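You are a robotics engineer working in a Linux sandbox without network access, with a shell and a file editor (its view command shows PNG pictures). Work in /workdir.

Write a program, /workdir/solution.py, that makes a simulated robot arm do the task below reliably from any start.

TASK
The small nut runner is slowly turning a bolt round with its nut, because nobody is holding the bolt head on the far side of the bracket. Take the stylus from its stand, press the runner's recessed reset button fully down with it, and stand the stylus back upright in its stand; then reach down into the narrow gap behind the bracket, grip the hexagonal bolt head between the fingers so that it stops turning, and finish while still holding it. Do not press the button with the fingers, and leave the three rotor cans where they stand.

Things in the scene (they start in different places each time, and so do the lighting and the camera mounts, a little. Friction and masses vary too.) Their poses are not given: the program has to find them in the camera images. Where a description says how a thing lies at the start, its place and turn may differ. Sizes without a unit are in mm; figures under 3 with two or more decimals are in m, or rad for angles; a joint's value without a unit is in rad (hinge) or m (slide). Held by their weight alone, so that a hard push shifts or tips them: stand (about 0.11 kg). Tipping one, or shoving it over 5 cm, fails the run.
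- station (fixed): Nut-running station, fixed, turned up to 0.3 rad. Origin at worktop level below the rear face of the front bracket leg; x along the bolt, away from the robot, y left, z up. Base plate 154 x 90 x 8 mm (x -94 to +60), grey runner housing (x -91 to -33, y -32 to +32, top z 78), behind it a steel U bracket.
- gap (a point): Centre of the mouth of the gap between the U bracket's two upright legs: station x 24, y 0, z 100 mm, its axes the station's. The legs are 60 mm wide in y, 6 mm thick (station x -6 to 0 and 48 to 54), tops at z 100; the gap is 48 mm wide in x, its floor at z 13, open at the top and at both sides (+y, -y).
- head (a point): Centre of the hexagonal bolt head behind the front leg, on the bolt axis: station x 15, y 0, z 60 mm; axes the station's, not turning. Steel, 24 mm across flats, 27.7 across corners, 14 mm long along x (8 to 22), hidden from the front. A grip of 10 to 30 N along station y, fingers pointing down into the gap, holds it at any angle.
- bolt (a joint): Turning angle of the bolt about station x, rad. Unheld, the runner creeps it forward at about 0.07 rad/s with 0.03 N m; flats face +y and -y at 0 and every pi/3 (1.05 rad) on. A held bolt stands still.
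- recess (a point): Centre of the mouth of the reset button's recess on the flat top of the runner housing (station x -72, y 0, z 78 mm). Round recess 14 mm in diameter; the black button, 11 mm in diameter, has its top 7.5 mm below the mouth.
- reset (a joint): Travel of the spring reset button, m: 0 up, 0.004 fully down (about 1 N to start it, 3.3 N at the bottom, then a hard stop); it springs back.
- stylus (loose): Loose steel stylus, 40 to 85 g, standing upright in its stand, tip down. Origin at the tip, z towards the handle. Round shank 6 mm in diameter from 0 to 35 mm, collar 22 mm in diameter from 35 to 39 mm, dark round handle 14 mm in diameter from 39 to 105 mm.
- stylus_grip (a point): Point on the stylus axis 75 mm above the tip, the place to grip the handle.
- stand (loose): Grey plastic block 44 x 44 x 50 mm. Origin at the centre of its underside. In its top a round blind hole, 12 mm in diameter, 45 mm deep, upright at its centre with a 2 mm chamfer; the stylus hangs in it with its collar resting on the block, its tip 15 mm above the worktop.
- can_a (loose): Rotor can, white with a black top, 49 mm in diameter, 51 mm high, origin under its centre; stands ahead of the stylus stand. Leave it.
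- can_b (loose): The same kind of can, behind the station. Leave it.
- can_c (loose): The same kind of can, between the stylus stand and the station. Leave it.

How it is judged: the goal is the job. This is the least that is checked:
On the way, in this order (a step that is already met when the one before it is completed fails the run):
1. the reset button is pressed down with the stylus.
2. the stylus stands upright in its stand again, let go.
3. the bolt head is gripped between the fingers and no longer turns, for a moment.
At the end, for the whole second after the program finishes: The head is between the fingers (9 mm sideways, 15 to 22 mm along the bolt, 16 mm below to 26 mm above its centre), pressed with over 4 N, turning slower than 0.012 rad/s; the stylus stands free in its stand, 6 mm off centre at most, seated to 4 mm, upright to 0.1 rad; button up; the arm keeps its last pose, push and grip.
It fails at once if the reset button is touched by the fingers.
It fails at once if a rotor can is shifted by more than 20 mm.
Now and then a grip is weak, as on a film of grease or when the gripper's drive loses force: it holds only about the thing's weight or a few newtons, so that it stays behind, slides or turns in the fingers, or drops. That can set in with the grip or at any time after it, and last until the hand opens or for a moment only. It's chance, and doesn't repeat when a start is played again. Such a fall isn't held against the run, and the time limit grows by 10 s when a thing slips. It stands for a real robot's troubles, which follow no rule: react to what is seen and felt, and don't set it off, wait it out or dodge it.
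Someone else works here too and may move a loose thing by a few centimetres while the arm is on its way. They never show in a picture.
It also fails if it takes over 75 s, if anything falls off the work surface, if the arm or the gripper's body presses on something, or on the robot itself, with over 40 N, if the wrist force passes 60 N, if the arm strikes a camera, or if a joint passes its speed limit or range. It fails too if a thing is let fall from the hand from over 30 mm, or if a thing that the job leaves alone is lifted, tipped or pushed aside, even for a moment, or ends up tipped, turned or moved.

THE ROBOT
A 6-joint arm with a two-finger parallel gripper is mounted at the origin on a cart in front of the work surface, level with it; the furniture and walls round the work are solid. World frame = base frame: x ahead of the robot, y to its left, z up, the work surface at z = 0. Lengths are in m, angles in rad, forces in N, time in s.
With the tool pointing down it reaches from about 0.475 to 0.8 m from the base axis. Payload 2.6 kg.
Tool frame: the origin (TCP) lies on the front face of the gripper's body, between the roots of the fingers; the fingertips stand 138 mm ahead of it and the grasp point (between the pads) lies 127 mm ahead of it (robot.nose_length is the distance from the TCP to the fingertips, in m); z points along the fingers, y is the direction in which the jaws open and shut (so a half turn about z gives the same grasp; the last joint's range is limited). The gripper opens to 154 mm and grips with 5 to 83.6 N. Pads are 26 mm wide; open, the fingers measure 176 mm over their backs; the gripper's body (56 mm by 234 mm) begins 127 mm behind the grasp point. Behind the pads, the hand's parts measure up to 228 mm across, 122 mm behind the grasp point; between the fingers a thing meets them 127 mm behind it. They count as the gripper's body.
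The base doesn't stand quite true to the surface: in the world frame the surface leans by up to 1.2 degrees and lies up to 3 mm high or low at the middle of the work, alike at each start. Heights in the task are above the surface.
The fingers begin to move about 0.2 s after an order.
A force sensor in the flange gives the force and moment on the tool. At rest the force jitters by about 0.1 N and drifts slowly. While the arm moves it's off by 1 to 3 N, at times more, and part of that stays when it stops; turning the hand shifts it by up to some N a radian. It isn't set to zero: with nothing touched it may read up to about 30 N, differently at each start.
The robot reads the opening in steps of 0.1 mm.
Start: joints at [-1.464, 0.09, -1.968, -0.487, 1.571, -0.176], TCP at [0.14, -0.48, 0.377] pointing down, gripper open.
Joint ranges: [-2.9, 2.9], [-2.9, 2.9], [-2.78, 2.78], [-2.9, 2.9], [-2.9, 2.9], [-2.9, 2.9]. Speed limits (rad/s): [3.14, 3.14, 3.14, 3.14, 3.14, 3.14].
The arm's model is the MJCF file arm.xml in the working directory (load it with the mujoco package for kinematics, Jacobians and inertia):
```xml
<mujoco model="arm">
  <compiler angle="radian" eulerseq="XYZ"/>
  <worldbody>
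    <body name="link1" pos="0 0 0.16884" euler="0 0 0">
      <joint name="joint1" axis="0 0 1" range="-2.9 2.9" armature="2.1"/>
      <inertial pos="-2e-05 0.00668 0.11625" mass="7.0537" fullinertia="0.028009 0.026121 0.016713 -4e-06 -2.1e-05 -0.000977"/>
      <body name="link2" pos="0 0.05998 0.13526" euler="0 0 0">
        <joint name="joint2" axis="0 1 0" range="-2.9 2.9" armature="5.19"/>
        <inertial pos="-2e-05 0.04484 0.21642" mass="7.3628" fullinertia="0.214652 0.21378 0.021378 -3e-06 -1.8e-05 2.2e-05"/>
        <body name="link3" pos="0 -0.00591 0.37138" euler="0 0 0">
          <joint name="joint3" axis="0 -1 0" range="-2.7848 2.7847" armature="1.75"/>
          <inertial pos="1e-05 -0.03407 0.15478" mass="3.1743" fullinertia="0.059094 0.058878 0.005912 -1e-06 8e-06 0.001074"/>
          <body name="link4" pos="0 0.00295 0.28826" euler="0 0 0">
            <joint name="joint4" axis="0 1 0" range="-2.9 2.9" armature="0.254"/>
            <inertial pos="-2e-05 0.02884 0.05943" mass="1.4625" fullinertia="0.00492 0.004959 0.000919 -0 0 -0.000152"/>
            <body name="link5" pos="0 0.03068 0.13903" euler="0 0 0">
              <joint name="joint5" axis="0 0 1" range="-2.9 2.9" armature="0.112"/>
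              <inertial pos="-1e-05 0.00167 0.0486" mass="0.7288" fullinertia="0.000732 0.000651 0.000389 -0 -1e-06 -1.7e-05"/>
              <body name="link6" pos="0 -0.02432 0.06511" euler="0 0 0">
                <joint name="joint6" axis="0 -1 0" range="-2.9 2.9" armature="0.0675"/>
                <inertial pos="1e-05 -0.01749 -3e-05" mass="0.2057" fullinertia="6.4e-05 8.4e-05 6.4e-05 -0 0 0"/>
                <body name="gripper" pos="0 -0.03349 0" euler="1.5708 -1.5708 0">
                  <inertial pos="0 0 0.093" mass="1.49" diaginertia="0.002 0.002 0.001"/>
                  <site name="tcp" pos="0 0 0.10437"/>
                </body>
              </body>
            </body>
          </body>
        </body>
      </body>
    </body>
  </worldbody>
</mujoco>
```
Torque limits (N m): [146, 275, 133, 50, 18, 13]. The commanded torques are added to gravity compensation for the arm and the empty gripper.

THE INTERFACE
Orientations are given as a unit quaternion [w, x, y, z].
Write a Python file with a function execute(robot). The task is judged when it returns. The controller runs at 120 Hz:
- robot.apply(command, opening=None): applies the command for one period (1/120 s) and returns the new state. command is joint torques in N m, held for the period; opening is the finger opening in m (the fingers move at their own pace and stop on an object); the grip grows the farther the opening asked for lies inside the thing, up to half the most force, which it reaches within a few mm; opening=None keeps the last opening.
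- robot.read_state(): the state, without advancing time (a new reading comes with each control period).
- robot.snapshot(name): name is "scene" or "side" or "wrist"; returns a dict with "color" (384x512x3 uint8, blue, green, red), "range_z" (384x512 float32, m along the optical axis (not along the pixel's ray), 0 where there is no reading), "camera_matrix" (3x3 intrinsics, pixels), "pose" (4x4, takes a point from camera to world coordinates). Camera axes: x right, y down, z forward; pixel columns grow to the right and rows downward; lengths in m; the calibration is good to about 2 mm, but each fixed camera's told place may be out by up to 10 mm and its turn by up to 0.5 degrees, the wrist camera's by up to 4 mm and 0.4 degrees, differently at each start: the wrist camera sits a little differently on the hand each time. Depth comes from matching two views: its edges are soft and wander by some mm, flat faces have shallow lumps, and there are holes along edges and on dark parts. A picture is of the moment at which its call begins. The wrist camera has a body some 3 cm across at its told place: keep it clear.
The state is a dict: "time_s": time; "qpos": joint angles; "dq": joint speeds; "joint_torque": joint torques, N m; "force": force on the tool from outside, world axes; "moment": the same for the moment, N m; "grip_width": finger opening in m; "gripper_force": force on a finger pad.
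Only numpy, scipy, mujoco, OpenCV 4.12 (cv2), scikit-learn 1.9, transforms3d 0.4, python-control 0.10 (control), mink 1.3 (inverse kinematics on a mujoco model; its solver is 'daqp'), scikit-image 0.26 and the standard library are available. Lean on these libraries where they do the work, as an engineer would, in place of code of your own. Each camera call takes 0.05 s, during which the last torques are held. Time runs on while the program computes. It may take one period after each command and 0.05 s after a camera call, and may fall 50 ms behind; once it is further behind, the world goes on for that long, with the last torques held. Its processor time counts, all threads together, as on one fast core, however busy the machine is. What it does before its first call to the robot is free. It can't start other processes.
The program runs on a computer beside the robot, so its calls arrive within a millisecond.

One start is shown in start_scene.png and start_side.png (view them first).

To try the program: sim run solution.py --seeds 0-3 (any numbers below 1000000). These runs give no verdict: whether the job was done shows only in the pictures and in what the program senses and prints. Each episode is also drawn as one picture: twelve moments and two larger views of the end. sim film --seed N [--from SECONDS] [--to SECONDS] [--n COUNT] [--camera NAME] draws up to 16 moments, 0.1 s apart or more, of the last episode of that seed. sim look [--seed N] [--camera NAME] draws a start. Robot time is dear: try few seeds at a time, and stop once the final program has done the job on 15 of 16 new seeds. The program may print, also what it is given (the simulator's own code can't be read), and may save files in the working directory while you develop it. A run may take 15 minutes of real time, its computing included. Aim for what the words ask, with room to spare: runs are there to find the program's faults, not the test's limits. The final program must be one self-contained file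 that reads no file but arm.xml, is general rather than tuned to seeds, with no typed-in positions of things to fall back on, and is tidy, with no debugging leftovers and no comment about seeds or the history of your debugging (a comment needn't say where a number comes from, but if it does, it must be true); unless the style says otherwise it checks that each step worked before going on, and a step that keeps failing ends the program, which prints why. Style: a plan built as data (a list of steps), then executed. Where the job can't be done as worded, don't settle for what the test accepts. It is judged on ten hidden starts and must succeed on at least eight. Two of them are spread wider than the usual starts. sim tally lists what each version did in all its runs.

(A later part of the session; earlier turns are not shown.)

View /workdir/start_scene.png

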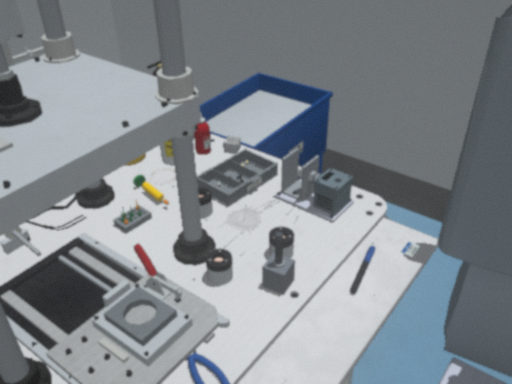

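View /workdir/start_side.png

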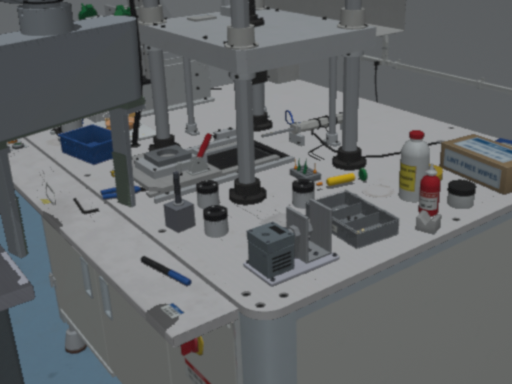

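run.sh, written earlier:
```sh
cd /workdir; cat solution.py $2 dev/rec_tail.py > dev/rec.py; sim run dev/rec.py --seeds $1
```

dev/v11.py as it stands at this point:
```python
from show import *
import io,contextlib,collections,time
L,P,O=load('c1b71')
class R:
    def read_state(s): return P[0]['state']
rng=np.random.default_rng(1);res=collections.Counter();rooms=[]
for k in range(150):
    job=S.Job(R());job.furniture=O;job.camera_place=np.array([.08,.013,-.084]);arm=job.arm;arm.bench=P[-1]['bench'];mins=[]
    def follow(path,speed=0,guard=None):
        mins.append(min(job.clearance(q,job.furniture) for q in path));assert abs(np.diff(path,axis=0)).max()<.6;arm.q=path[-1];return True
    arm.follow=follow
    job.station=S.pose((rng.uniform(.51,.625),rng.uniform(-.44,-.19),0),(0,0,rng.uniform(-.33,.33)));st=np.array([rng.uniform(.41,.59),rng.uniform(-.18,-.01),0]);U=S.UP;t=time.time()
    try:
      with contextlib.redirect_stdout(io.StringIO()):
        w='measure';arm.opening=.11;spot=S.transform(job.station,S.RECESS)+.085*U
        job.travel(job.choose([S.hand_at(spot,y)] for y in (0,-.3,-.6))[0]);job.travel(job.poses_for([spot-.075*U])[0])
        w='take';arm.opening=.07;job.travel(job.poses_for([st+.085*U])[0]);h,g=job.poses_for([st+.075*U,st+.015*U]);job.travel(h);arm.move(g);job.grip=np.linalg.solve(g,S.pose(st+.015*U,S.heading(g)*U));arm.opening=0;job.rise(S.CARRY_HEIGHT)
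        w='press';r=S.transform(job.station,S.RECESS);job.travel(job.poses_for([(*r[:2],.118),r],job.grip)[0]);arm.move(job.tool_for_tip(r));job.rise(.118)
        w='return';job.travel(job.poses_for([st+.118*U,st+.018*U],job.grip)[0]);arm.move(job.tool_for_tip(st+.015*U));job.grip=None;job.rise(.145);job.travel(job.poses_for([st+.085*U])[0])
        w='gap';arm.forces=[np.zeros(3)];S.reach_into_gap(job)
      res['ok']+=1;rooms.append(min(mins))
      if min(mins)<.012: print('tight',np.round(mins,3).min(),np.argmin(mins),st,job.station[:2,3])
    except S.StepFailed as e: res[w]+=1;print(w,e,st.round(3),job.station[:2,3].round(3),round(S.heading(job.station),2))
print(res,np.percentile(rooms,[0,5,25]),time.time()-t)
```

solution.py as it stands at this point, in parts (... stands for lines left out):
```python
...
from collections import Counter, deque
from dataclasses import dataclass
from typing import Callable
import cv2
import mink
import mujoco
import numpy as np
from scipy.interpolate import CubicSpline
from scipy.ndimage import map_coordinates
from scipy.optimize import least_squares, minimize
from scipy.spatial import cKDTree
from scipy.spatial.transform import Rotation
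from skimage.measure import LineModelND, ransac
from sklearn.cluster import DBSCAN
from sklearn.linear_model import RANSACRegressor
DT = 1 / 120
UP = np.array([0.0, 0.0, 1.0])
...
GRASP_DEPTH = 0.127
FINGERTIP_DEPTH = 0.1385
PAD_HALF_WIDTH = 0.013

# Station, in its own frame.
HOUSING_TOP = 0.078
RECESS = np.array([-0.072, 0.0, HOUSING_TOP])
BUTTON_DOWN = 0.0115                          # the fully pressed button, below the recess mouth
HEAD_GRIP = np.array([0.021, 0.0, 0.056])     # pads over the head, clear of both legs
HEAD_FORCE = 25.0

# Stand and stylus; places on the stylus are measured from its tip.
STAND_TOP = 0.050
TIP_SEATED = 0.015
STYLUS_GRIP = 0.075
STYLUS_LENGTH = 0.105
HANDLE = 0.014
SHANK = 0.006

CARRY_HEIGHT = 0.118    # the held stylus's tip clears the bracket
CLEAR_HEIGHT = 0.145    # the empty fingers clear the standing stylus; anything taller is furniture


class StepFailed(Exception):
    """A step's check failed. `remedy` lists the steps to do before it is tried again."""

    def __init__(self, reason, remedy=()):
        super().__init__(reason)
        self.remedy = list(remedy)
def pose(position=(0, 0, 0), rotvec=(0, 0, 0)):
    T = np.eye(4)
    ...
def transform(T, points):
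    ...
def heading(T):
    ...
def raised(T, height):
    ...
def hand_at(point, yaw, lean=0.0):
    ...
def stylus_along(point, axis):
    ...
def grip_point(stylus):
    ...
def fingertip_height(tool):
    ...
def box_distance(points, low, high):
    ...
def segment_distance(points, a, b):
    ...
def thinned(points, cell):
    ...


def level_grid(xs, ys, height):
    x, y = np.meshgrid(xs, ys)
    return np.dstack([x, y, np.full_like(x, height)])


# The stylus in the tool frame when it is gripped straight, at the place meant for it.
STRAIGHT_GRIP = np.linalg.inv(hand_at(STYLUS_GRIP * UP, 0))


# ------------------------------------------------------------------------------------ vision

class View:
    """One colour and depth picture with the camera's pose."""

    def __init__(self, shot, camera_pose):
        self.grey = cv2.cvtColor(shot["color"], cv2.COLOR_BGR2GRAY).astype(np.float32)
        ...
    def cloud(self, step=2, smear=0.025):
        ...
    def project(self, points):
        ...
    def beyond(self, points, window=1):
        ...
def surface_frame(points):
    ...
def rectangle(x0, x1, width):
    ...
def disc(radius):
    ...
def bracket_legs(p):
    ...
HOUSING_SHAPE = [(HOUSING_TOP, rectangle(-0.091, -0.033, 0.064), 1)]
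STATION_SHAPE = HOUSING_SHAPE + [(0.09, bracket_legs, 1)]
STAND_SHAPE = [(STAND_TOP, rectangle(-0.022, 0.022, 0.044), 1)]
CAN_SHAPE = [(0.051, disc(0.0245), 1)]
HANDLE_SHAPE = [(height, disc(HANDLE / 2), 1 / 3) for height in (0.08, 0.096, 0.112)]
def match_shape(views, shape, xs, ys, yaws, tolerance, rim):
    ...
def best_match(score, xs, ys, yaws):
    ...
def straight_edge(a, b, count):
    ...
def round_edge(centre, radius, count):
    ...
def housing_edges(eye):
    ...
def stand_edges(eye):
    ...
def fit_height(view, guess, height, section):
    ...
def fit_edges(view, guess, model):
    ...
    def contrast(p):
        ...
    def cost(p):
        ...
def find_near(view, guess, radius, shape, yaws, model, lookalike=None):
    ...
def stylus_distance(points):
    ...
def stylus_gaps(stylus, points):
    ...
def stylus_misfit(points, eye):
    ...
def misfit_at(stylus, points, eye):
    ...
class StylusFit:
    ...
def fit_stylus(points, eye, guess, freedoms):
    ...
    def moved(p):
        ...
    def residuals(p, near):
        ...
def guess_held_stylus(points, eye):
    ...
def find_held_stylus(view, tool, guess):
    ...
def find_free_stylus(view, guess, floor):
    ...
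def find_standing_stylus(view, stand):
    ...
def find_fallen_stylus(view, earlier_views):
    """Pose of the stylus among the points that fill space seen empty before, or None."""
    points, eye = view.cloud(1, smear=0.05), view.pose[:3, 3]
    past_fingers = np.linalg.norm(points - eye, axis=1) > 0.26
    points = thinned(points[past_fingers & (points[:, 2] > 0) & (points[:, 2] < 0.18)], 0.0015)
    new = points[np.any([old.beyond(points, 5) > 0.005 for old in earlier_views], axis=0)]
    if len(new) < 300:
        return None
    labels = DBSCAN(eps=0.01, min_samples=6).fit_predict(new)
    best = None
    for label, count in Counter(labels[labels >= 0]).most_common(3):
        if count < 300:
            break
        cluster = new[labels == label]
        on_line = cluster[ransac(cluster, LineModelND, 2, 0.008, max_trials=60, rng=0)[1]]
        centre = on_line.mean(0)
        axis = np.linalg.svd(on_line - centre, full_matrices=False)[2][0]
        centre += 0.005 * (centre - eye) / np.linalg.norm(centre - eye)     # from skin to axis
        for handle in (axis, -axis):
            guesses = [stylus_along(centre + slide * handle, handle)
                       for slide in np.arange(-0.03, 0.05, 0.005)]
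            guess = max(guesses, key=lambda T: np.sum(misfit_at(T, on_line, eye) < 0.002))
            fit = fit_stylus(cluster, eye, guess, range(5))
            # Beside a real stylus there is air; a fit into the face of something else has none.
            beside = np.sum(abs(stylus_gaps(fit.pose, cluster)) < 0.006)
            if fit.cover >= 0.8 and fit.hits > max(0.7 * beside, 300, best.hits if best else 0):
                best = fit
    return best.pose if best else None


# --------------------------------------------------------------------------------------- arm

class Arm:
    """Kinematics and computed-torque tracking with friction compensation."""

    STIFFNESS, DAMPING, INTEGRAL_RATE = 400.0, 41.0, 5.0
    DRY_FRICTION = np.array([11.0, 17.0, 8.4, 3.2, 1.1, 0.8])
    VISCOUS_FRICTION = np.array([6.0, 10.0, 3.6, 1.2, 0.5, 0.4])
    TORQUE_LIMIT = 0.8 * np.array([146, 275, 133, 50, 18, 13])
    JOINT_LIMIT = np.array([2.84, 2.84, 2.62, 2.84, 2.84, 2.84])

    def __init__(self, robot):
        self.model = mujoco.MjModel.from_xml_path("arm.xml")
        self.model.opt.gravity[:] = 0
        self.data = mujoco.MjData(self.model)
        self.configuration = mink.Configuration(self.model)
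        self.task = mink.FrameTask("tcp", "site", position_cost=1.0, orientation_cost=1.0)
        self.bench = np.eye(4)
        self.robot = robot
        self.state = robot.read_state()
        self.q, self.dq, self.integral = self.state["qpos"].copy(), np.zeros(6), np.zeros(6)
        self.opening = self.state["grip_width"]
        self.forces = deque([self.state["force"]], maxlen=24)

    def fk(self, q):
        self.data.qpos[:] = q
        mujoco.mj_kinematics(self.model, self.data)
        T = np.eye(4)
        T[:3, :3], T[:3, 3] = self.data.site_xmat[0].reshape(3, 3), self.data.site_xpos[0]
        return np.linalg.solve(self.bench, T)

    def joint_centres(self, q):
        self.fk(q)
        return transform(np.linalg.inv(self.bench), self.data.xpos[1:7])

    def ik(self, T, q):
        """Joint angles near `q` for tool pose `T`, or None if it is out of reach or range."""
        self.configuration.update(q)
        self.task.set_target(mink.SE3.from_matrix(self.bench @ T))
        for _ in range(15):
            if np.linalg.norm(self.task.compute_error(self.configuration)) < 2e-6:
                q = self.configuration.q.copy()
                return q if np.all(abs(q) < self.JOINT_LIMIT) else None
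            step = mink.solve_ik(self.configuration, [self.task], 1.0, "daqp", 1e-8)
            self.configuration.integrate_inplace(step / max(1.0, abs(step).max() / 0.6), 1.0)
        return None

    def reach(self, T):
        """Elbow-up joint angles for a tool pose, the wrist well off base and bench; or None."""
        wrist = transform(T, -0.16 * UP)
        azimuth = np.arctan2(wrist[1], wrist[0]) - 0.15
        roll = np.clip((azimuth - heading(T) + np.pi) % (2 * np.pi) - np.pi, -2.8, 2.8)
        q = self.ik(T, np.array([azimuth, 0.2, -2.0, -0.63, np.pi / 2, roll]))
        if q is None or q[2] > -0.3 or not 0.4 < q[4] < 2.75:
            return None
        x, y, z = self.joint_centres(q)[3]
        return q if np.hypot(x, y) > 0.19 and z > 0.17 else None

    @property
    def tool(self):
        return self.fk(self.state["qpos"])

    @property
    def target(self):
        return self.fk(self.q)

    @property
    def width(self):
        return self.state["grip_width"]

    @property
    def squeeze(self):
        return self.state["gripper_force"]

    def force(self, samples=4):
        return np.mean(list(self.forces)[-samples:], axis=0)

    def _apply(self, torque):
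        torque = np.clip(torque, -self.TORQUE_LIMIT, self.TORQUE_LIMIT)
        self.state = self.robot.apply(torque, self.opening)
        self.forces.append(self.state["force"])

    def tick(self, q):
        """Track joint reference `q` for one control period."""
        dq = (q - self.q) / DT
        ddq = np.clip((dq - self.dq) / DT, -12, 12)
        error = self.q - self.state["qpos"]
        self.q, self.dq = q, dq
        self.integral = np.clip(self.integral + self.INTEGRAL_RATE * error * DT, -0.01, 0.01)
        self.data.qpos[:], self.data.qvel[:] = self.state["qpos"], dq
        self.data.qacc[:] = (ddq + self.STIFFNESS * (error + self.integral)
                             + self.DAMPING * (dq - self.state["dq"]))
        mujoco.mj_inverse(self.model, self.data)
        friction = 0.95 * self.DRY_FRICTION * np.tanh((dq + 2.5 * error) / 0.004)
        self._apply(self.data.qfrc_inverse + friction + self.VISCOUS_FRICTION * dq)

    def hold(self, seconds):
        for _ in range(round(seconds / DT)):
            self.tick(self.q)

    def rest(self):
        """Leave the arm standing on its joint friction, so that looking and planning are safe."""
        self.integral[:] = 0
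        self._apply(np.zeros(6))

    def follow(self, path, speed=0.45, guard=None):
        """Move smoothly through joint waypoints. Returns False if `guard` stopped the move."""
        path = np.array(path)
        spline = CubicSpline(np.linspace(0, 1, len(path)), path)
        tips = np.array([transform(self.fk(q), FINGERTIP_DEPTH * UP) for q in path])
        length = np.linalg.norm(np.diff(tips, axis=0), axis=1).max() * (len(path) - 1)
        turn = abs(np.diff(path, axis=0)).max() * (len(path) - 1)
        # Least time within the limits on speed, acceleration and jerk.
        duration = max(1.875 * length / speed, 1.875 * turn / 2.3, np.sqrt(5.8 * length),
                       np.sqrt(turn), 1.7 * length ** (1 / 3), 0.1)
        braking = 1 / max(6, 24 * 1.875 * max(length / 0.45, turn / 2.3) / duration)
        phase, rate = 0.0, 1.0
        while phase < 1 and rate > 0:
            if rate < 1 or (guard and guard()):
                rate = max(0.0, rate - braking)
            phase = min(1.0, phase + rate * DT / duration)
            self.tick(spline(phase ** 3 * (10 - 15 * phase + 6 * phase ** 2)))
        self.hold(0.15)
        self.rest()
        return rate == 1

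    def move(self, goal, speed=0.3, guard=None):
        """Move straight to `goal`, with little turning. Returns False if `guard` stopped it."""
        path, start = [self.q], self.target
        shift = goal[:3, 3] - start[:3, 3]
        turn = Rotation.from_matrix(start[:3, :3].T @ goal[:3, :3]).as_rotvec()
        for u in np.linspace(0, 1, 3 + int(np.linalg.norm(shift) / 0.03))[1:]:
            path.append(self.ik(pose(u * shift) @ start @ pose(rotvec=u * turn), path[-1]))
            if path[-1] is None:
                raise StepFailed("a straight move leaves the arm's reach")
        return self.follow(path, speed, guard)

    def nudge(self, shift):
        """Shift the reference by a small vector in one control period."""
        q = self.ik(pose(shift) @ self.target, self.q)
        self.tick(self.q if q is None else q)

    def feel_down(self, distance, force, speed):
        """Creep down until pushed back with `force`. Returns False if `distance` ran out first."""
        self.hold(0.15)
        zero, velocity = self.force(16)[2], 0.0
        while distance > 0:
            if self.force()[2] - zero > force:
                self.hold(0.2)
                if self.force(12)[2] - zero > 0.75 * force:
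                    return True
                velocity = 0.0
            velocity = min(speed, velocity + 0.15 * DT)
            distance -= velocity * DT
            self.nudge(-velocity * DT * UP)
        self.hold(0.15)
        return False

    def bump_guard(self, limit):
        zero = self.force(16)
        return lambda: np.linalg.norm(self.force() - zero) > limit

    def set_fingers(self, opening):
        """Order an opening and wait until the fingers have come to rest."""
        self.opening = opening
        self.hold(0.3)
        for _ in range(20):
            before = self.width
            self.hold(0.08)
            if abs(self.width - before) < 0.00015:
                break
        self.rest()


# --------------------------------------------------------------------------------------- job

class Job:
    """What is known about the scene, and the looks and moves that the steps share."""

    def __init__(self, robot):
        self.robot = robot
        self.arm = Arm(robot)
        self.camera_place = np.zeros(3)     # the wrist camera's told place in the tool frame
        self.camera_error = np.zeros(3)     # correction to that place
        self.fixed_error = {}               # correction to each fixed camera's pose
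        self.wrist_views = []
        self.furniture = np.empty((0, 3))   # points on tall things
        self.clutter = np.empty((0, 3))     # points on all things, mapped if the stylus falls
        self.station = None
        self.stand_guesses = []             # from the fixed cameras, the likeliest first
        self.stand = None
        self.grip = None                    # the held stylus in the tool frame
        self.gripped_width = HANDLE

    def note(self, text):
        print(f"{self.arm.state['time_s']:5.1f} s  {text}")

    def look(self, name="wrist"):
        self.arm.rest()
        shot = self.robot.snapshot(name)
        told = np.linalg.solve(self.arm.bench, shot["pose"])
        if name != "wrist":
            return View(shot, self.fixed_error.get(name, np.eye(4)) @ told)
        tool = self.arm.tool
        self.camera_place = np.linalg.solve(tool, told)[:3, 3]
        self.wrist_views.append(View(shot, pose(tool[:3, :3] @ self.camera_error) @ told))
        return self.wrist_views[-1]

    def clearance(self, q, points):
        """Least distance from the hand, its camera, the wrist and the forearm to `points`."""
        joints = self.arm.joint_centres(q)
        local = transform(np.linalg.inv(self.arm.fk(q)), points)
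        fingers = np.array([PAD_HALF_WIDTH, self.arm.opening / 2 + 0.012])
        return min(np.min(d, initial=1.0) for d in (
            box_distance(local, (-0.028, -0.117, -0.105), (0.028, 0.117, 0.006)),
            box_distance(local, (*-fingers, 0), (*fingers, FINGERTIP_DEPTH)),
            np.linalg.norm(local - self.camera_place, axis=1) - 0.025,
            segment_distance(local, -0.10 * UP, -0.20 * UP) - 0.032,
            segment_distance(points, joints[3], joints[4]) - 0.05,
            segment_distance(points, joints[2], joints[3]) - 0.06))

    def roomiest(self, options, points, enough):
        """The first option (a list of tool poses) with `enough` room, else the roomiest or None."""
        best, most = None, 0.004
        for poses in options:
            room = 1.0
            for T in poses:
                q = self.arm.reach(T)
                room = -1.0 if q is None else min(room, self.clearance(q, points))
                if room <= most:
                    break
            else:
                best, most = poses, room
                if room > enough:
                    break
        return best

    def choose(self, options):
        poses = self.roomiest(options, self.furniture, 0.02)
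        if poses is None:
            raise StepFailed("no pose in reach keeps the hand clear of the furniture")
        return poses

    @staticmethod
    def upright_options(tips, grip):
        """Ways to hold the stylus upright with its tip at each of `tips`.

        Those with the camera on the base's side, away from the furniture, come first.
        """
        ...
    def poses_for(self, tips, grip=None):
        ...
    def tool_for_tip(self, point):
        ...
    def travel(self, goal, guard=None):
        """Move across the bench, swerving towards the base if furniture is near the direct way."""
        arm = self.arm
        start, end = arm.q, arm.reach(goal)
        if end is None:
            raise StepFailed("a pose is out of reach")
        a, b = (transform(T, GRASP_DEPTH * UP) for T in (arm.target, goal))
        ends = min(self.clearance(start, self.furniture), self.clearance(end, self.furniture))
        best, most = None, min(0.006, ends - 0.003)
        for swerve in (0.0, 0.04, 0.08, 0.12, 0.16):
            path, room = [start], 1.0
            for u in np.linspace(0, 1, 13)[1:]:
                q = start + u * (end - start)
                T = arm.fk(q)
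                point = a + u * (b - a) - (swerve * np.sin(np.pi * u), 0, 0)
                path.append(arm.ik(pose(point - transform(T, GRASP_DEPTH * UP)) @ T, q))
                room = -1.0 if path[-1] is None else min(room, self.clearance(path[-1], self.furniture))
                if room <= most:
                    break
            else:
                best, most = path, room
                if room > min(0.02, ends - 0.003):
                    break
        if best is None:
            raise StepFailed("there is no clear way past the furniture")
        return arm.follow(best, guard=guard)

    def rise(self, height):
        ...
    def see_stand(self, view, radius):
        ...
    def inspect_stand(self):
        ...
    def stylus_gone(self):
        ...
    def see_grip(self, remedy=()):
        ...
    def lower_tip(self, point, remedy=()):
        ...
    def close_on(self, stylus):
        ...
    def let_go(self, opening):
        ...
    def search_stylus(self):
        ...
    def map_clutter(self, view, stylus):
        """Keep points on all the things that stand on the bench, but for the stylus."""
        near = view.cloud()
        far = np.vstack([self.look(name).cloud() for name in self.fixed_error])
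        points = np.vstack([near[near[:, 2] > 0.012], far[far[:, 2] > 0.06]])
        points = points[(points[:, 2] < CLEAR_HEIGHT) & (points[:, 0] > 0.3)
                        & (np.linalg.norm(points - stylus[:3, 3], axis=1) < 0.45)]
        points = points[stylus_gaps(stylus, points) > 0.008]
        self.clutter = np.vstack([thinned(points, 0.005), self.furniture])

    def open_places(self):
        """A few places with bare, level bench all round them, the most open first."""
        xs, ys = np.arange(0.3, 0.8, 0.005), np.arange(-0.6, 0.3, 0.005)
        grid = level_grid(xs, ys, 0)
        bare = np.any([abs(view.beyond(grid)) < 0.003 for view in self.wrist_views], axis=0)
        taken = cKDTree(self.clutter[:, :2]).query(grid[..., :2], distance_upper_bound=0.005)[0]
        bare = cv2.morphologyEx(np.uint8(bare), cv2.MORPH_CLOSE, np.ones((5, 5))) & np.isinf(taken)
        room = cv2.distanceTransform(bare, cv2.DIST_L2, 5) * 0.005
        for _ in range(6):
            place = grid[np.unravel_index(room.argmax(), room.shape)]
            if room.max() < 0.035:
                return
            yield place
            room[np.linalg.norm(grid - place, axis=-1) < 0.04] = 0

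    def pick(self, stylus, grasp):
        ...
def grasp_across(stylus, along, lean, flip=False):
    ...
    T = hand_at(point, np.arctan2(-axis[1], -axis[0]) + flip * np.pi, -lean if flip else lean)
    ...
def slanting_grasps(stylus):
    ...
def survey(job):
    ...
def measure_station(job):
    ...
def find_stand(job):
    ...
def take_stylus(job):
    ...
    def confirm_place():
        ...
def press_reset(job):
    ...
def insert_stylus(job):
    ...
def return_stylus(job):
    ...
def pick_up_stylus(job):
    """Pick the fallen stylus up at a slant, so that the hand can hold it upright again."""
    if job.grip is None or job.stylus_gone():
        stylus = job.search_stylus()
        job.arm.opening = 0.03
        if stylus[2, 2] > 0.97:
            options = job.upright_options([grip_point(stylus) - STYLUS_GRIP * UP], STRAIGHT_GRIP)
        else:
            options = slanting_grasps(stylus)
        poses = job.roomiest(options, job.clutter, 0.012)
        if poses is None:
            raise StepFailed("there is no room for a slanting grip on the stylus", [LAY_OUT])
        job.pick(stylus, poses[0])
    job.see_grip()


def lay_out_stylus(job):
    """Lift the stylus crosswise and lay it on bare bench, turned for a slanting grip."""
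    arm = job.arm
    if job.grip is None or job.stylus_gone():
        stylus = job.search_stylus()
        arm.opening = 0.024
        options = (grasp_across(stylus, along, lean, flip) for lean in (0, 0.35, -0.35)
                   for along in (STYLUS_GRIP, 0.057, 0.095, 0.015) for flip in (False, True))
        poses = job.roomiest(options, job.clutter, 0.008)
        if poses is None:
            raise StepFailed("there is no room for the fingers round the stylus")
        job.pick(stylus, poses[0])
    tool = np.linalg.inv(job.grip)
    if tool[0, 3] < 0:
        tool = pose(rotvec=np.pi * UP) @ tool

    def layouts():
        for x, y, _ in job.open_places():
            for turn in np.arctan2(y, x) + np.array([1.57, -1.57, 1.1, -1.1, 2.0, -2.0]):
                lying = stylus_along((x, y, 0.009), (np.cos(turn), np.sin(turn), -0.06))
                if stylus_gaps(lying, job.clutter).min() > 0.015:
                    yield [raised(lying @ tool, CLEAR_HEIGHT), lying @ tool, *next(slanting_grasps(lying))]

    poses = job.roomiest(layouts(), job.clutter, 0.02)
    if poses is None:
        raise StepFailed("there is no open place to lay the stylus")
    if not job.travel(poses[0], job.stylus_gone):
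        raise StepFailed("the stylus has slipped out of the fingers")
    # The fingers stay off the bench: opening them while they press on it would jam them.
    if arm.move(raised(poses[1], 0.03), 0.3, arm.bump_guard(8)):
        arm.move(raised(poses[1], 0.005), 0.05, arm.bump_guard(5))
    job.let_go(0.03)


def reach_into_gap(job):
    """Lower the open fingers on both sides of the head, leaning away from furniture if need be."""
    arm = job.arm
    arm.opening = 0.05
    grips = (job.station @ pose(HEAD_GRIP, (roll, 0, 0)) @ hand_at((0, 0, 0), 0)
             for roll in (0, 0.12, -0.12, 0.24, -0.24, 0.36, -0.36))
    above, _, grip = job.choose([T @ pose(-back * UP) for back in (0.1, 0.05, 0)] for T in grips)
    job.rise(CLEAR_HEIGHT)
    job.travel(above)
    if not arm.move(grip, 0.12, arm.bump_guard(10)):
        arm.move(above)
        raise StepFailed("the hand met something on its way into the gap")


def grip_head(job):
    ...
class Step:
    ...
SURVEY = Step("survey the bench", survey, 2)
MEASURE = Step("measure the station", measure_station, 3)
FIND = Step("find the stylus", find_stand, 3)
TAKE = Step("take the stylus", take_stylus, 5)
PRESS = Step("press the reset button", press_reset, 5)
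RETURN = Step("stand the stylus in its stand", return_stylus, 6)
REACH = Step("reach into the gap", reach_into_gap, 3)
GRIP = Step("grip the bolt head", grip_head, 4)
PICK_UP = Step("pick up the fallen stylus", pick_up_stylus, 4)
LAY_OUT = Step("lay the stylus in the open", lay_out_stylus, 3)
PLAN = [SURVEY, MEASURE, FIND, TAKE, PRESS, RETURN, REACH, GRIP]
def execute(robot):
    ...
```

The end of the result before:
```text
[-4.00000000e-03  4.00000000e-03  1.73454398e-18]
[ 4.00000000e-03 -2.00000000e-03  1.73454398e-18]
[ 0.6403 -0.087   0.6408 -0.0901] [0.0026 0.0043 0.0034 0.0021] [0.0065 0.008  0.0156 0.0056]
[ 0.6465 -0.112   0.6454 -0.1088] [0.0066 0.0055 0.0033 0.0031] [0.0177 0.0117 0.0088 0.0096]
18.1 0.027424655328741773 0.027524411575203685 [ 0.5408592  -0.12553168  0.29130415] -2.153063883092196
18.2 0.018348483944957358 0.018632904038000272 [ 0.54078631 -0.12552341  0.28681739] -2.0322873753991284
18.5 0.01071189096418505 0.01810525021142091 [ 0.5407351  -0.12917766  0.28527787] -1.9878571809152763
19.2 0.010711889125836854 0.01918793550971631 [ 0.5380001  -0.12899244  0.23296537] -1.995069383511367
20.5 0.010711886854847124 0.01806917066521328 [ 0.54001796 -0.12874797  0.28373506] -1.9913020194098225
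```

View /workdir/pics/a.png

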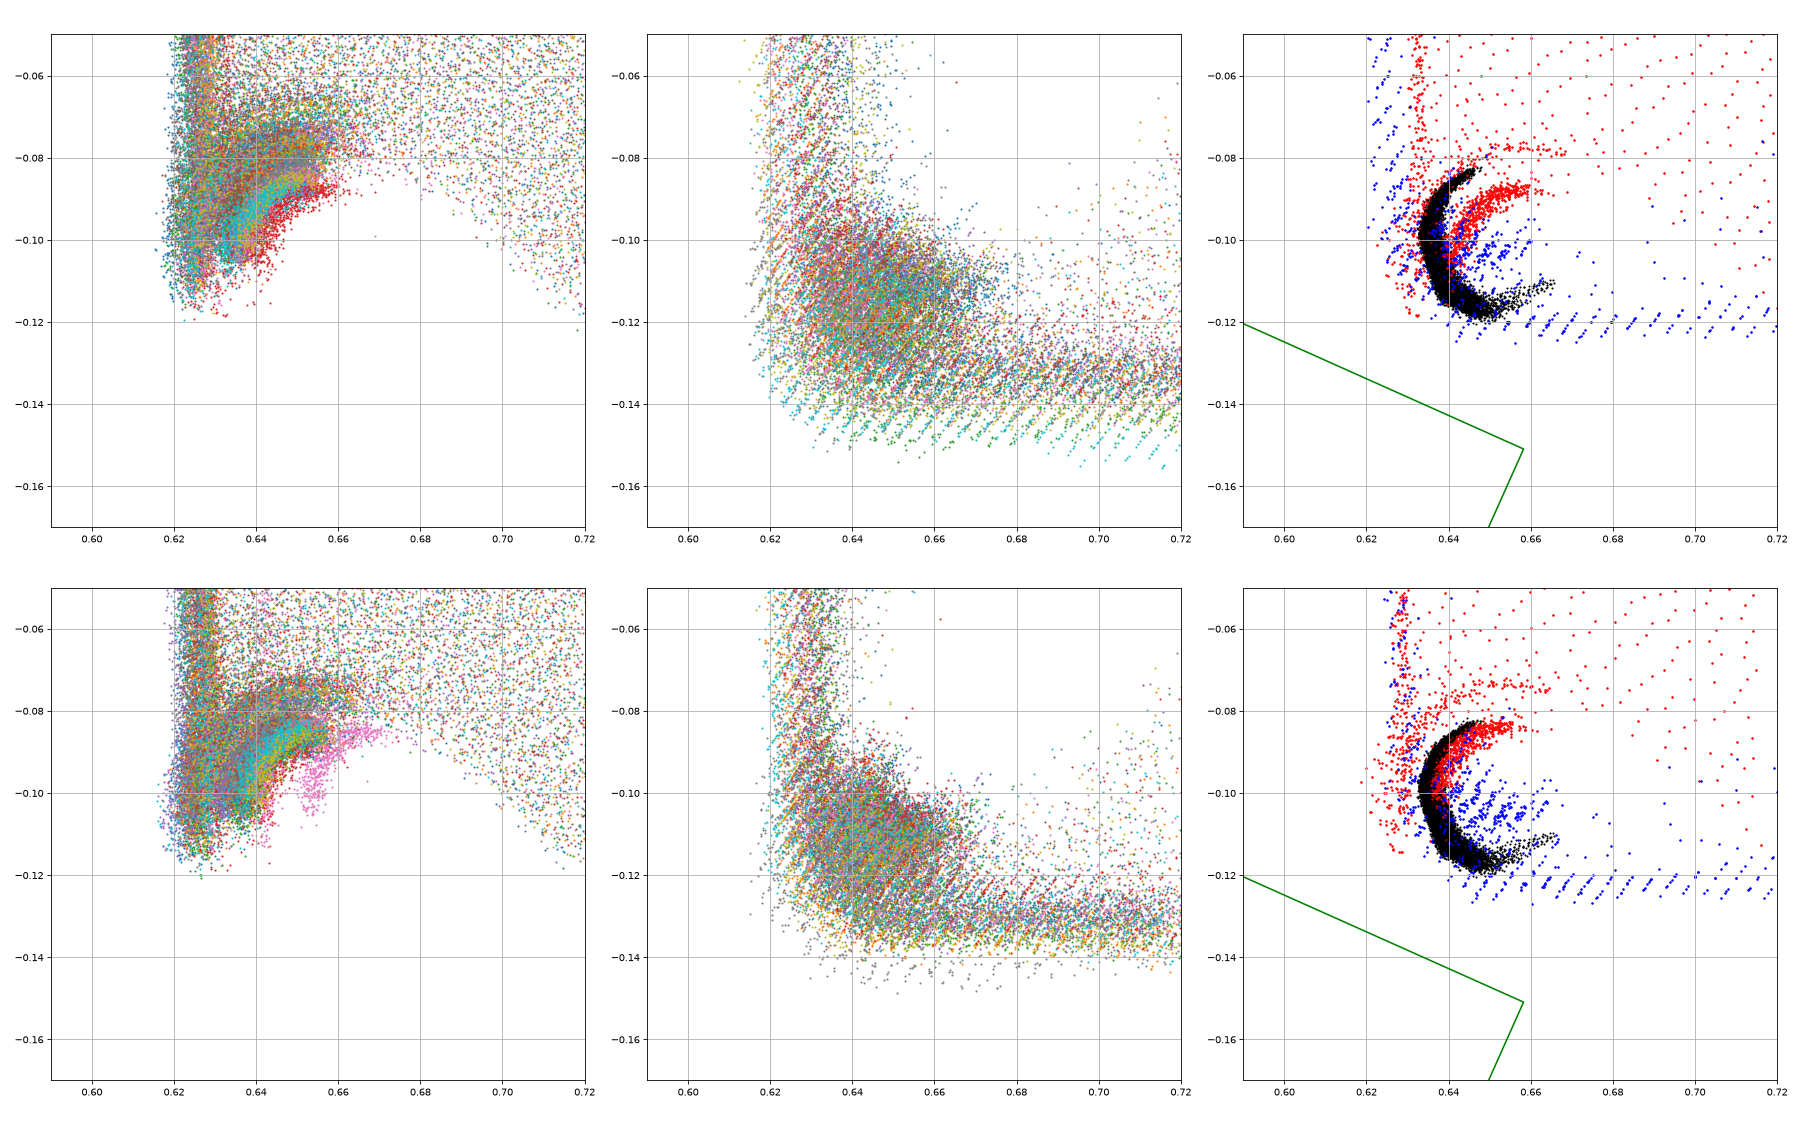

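```bash
cd /workdir; cat > dev/edit10.py <<'E'
s=open('solution.py').read()
def between(a,b,new):
    global s
    i=s.index(a);j=s.index(b,i) if b else len(s);s=s[:i]+new+s[j:]
def rep(a,b):
    global s
    assert a in s,a
    s=s.replace(a,b)
rep("anything taller is furniture\n","anything taller is furniture\nFURNITURE_DOUBT = 0.02  # a corner may lie this much nearer than the fixed cameras show it\n")
between("    def roomiest","    @staticmethod",'''    def room(self, q):
        """Clearance that can be relied on from the furniture."""
        return self.clearance(q, self.furniture) - FURNITURE_DOUBT

    def room_in_clutter(self, q):
        return min(self.room(q), self.clearance(q, self.clutter))

    def roomiest(self, options, measure, enough, least):
        """The first option (a list of tool poses) with `enough` room, else the roomiest.

        None if no option has more than `least`.
        """
        best, most = None, least
        for poses in options:
            room = 1.0
            for T in poses:
                q = self.arm.reach(T)
                room = -1.0 if q is None else min(room, measure(q))
                if room <= most:
                    break
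            else:
                best, most = poses, room
                if room > enough:
                    break
        return best

    def choose(self, options):
        poses = self.roomiest(options, self.room, 0.012, -0.01)
        if poses is None:
            raise StepFailed("no pose in reach keeps the hand clear of the furniture")
        return poses

    def choose_in_clutter(self, options, enough):
        return self.roomiest(options, self.room_in_clutter, enough, 0.004)

''')
rep('''        ends = min(self.clearance(start, self.furniture), self.clearance(end, self.furniture))
        best, most = None, min(0.006, ends - 0.003)''','''        enough = min(0.015, self.room(start), self.room(end)) - 0.003
        best, most = None, min(-0.01, enough)''')
rep("min(room, self.clearance(path[-1], self.furniture))","min(room, self.room(path[-1]))")
rep("if room > min(0.02, ends - 0.003):","if room > enough:")
between("        near = view.cloud()","    def open_places",'''        near = view.cloud()
        near = near[(near[:, 2] > 0.012) & (stylus_gaps(stylus, near) > 0.008)]
        far = np.vstack([self.look(name).cloud() for name in self.fixed_error])
        far = far[(far[:, 2] > 0.06) & (stylus_gaps(stylus, far) > 0.03)]
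        points = np.vstack([near, far])
        self.clutter = thinned(points[(points[:, 2] < CLEAR_HEIGHT) & (points[:, 0] > 0.3)
                                      & (stylus_gaps(stylus, points) < 0.4)], 0.005)

''')
rep("points on all things, mapped if the stylus falls","points on low things, mapped if the stylus falls")
between("        job.arm.opening = 0.03\n","        if poses is None:\n            raise StepFailed(\"there is no room for a slanting",'''        if np.linalg.norm((stylus - raised(job.stand, TIP_SEATED))[:3, 3]) < 0.01:
            take_stylus(job)
            return
        job.arm.opening = 0.03
        poses = job.choose_in_clutter(slanting_grasps(stylus), 0.012)
''')
rep("job.roomiest(options, job.clutter, 0.008)","job.choose_in_clutter(options, 0.008)")
rep("job.roomiest(layouts(), job.clutter, 0.02)","job.choose_in_clutter(layouts(), 0.02)")
rep('''HEAD_GRIP = np.array([0.021, 0.0, 0.056])     # pads over the head, clear of both legs''','''HEAD_GRIP = np.array([0.021, 0.0, 0.060])     # on the bolt's axis: pads on the head, off both legs''')
rep('''hand_at((0, 0, 0), 0)
             for roll in (0, 0.12, -0.12, 0.24, -0.24, 0.36, -0.36))''','''hand_at(-0.004 * UP, 0)
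             for roll in (0, 0.1, -0.1, 0.2, -0.2, 0.3, -0.3, 0.4, -0.4))''')
between("# The stylus in the tool frame when","# ------------------------------------------------------------------------------------ vision","")
open('solution.py','w').write(s)
E
python dev/edit10.py; grep -n STRAIGHT solution.py; cd dev; sed -i "s/L,P,O=load('c1b71')/L,P,(O,_)=load('1cfa7')/; s/<.012/<.025/" v11.py; python v11.py; cd ..; sh dev/run.sh 12,34,35 dev/misc_t.py > data/log5.txt;  grep -v -e printed -e drawn -e survey -e measure data/log5.txt
```

```text
tight 0.018 14 [ 0.46017824 -0.05906726  0.        ] [ 0.61892292 -0.19956581]
tight 0.022 14 [ 0.53769453 -0.05705486  0.        ] [ 0.5921292  -0.19894358]
gap no pose in reach keeps the hand clear of the furniture [ 0.418 -0.039  0.   ] [ 0.619 -0.198] 0.32
tight 0.013 14 [ 0.46338861 -0.08148439  0.        ] [ 0.6009659  -0.19036028]
Counter({'ok': 149, 'gap': 1}) [0.01261328 0.03152231 0.0350849 ] 0.8361618518829346
seed 12: stopped at 49.88 s: the program stopped with an error, or used up its computing time (49.88 s, 1.28 s of it while the program computed)
  peaks (forces smoothed over 0.04 s; joint_speed as a share of its limit): {'wrist_N': 7.77, 'joint_speed': 0.7}
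    Traceback (most recent call last):
      File "/workdir/dev/rec.py", line 1265, in execute
        pickle.dump((np.array(rec.log),rec.pics[:55],(rec.job.furniture,rec.job.clutter)),open('/workdir/data/r_%s.pkl'%tag,'wb'))
        ~~~~~~~~~~~^^^^^^^^^^^^^^^^^^^^^^^^^^^^^^^^^^^^^^^^^^^^^^^^^^^^^^^^^^^^^^^^^^^^^^^^^^^^^^^^^^^^^^^^^^^^^^^^^^^^^^^^^^^^^^^
    OSError: [Errno 27] File too large
    HARNESS wrong guess first
      8.1 s  find the stylus: there is no stand with a stylus at this place
      9.1 s  find the stylus: done
    HARNESS stand belief shifted
     14.2 s  take the stylus: done
    HARNESS early drop
     15.2 s  press the reset button: the stylus has slipped out of the fingers
     21.4 s  pick up the fallen stylus: done
     25.2 s  tip 11.6 mm into the recess, stop felt
     25.2 s  press the reset button: done
    HARNESS stand belief shifted
     30.1 s  tip -0.0 mm into the stand
     30.1 s  stand the stylus in its stand: the stylus did not go into the hole
     34.0 s  tip -0.0 mm into the stand
     34.0 s  stand the stylus in its stand: the stylus did not go into the hole
     37.7 s  tip -0.2 mm into the stand
     37.7 s  stand the stylus in its stand: the stylus did not go into the hole
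     41.2 s  tip -0.2 mm into the stand
     41.2 s  stand the stylus in its stand: the stylus did not go into the hole
     46.1 s  stand the stylus in its stand: the stand is no longer where it was seen
     49.8 s  stand the stylus in its stand: the stand is no longer where it was seen
     49.8 s  giving up: could not stand the stylus in its stand in 6 tries
    TAG c1b71
seed 34: ran (52.58 s, 0.95 s of it while the program computed)
  peaks (forces smoothed over 0.04 s; joint_speed as a share of its limit): {'wrist_N': 15.31, 'joint_speed': 0.73}
    HARNESS wrong guess first
      8.5 s  find the stylus: there is no stand with a stylus at this place
      9.8 s  find the stylus: done
    HARNESS stand belief shifted
     14.8 s  take the stylus: done
    HARNESS early drop
     15.8 s  press the reset button: the stylus has slipped out of the fingers
     21.9 s  pick up the fallen stylus: done
     26.0 s  tip 11.9 mm into the recess, stop felt
     26.0 s  press the reset button: done
    HARNESS stand belief shifted
     33.2 s  tip 35.0 mm into the stand
     35.2 s  stylus 1.3 mm off centre, -0.3 mm above its seat, tilted 0.00 rad
     35.2 s  stand the stylus in its stand: done
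     39.9 s  reach into the gap: done
    HARNESS bolt weak
     45.9 s  grip the bolt head: the grip on the head is not firm and steady
     51.3 s  head held still, 25.6 mm wide, with 23 N
     51.3 s  grip the bolt head: done
    TAG 41695
seed 35: ran (55.5 s, 1.07 s of it while the program computed)
  peaks (forces smoothed over 0.04 s; joint_speed as a share of its limit): {'wrist_N': 16.34, 'joint_speed': 0.73}
    HARNESS wrong guess first
      8.7 s  find the stylus: there is no stand with a stylus at this place
      9.8 s  find the stylus: done
    HARNESS stand belief shifted
     14.8 s  take the stylus: done
    HARNESS early drop
     15.8 s  press the reset button: the stylus has slipped out of the fingers
     22.1 s  pick up the fallen stylus: done
     26.7 s  tip 12.0 mm into the recess, stop felt
     26.7 s  press the reset button: done
    HARNESS stand belief shifted
     35.5 s  tip 35.1 mm into the stand
     37.5 s  stylus 1.3 mm off centre, -0.3 mm above its seat, tilted 0.03 rad
     37.5 s  stand the stylus in its stand: done
     42.6 s  reach into the gap: done
    HARNESS bolt weak
     48.6 s  grip the bolt head: the grip on the head is not firm and steady
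     54.1 s  head held still, 25.3 mm wide, with 23 N
     54.1 s  grip the bolt head: done
    TAG d77e7
3 run
```

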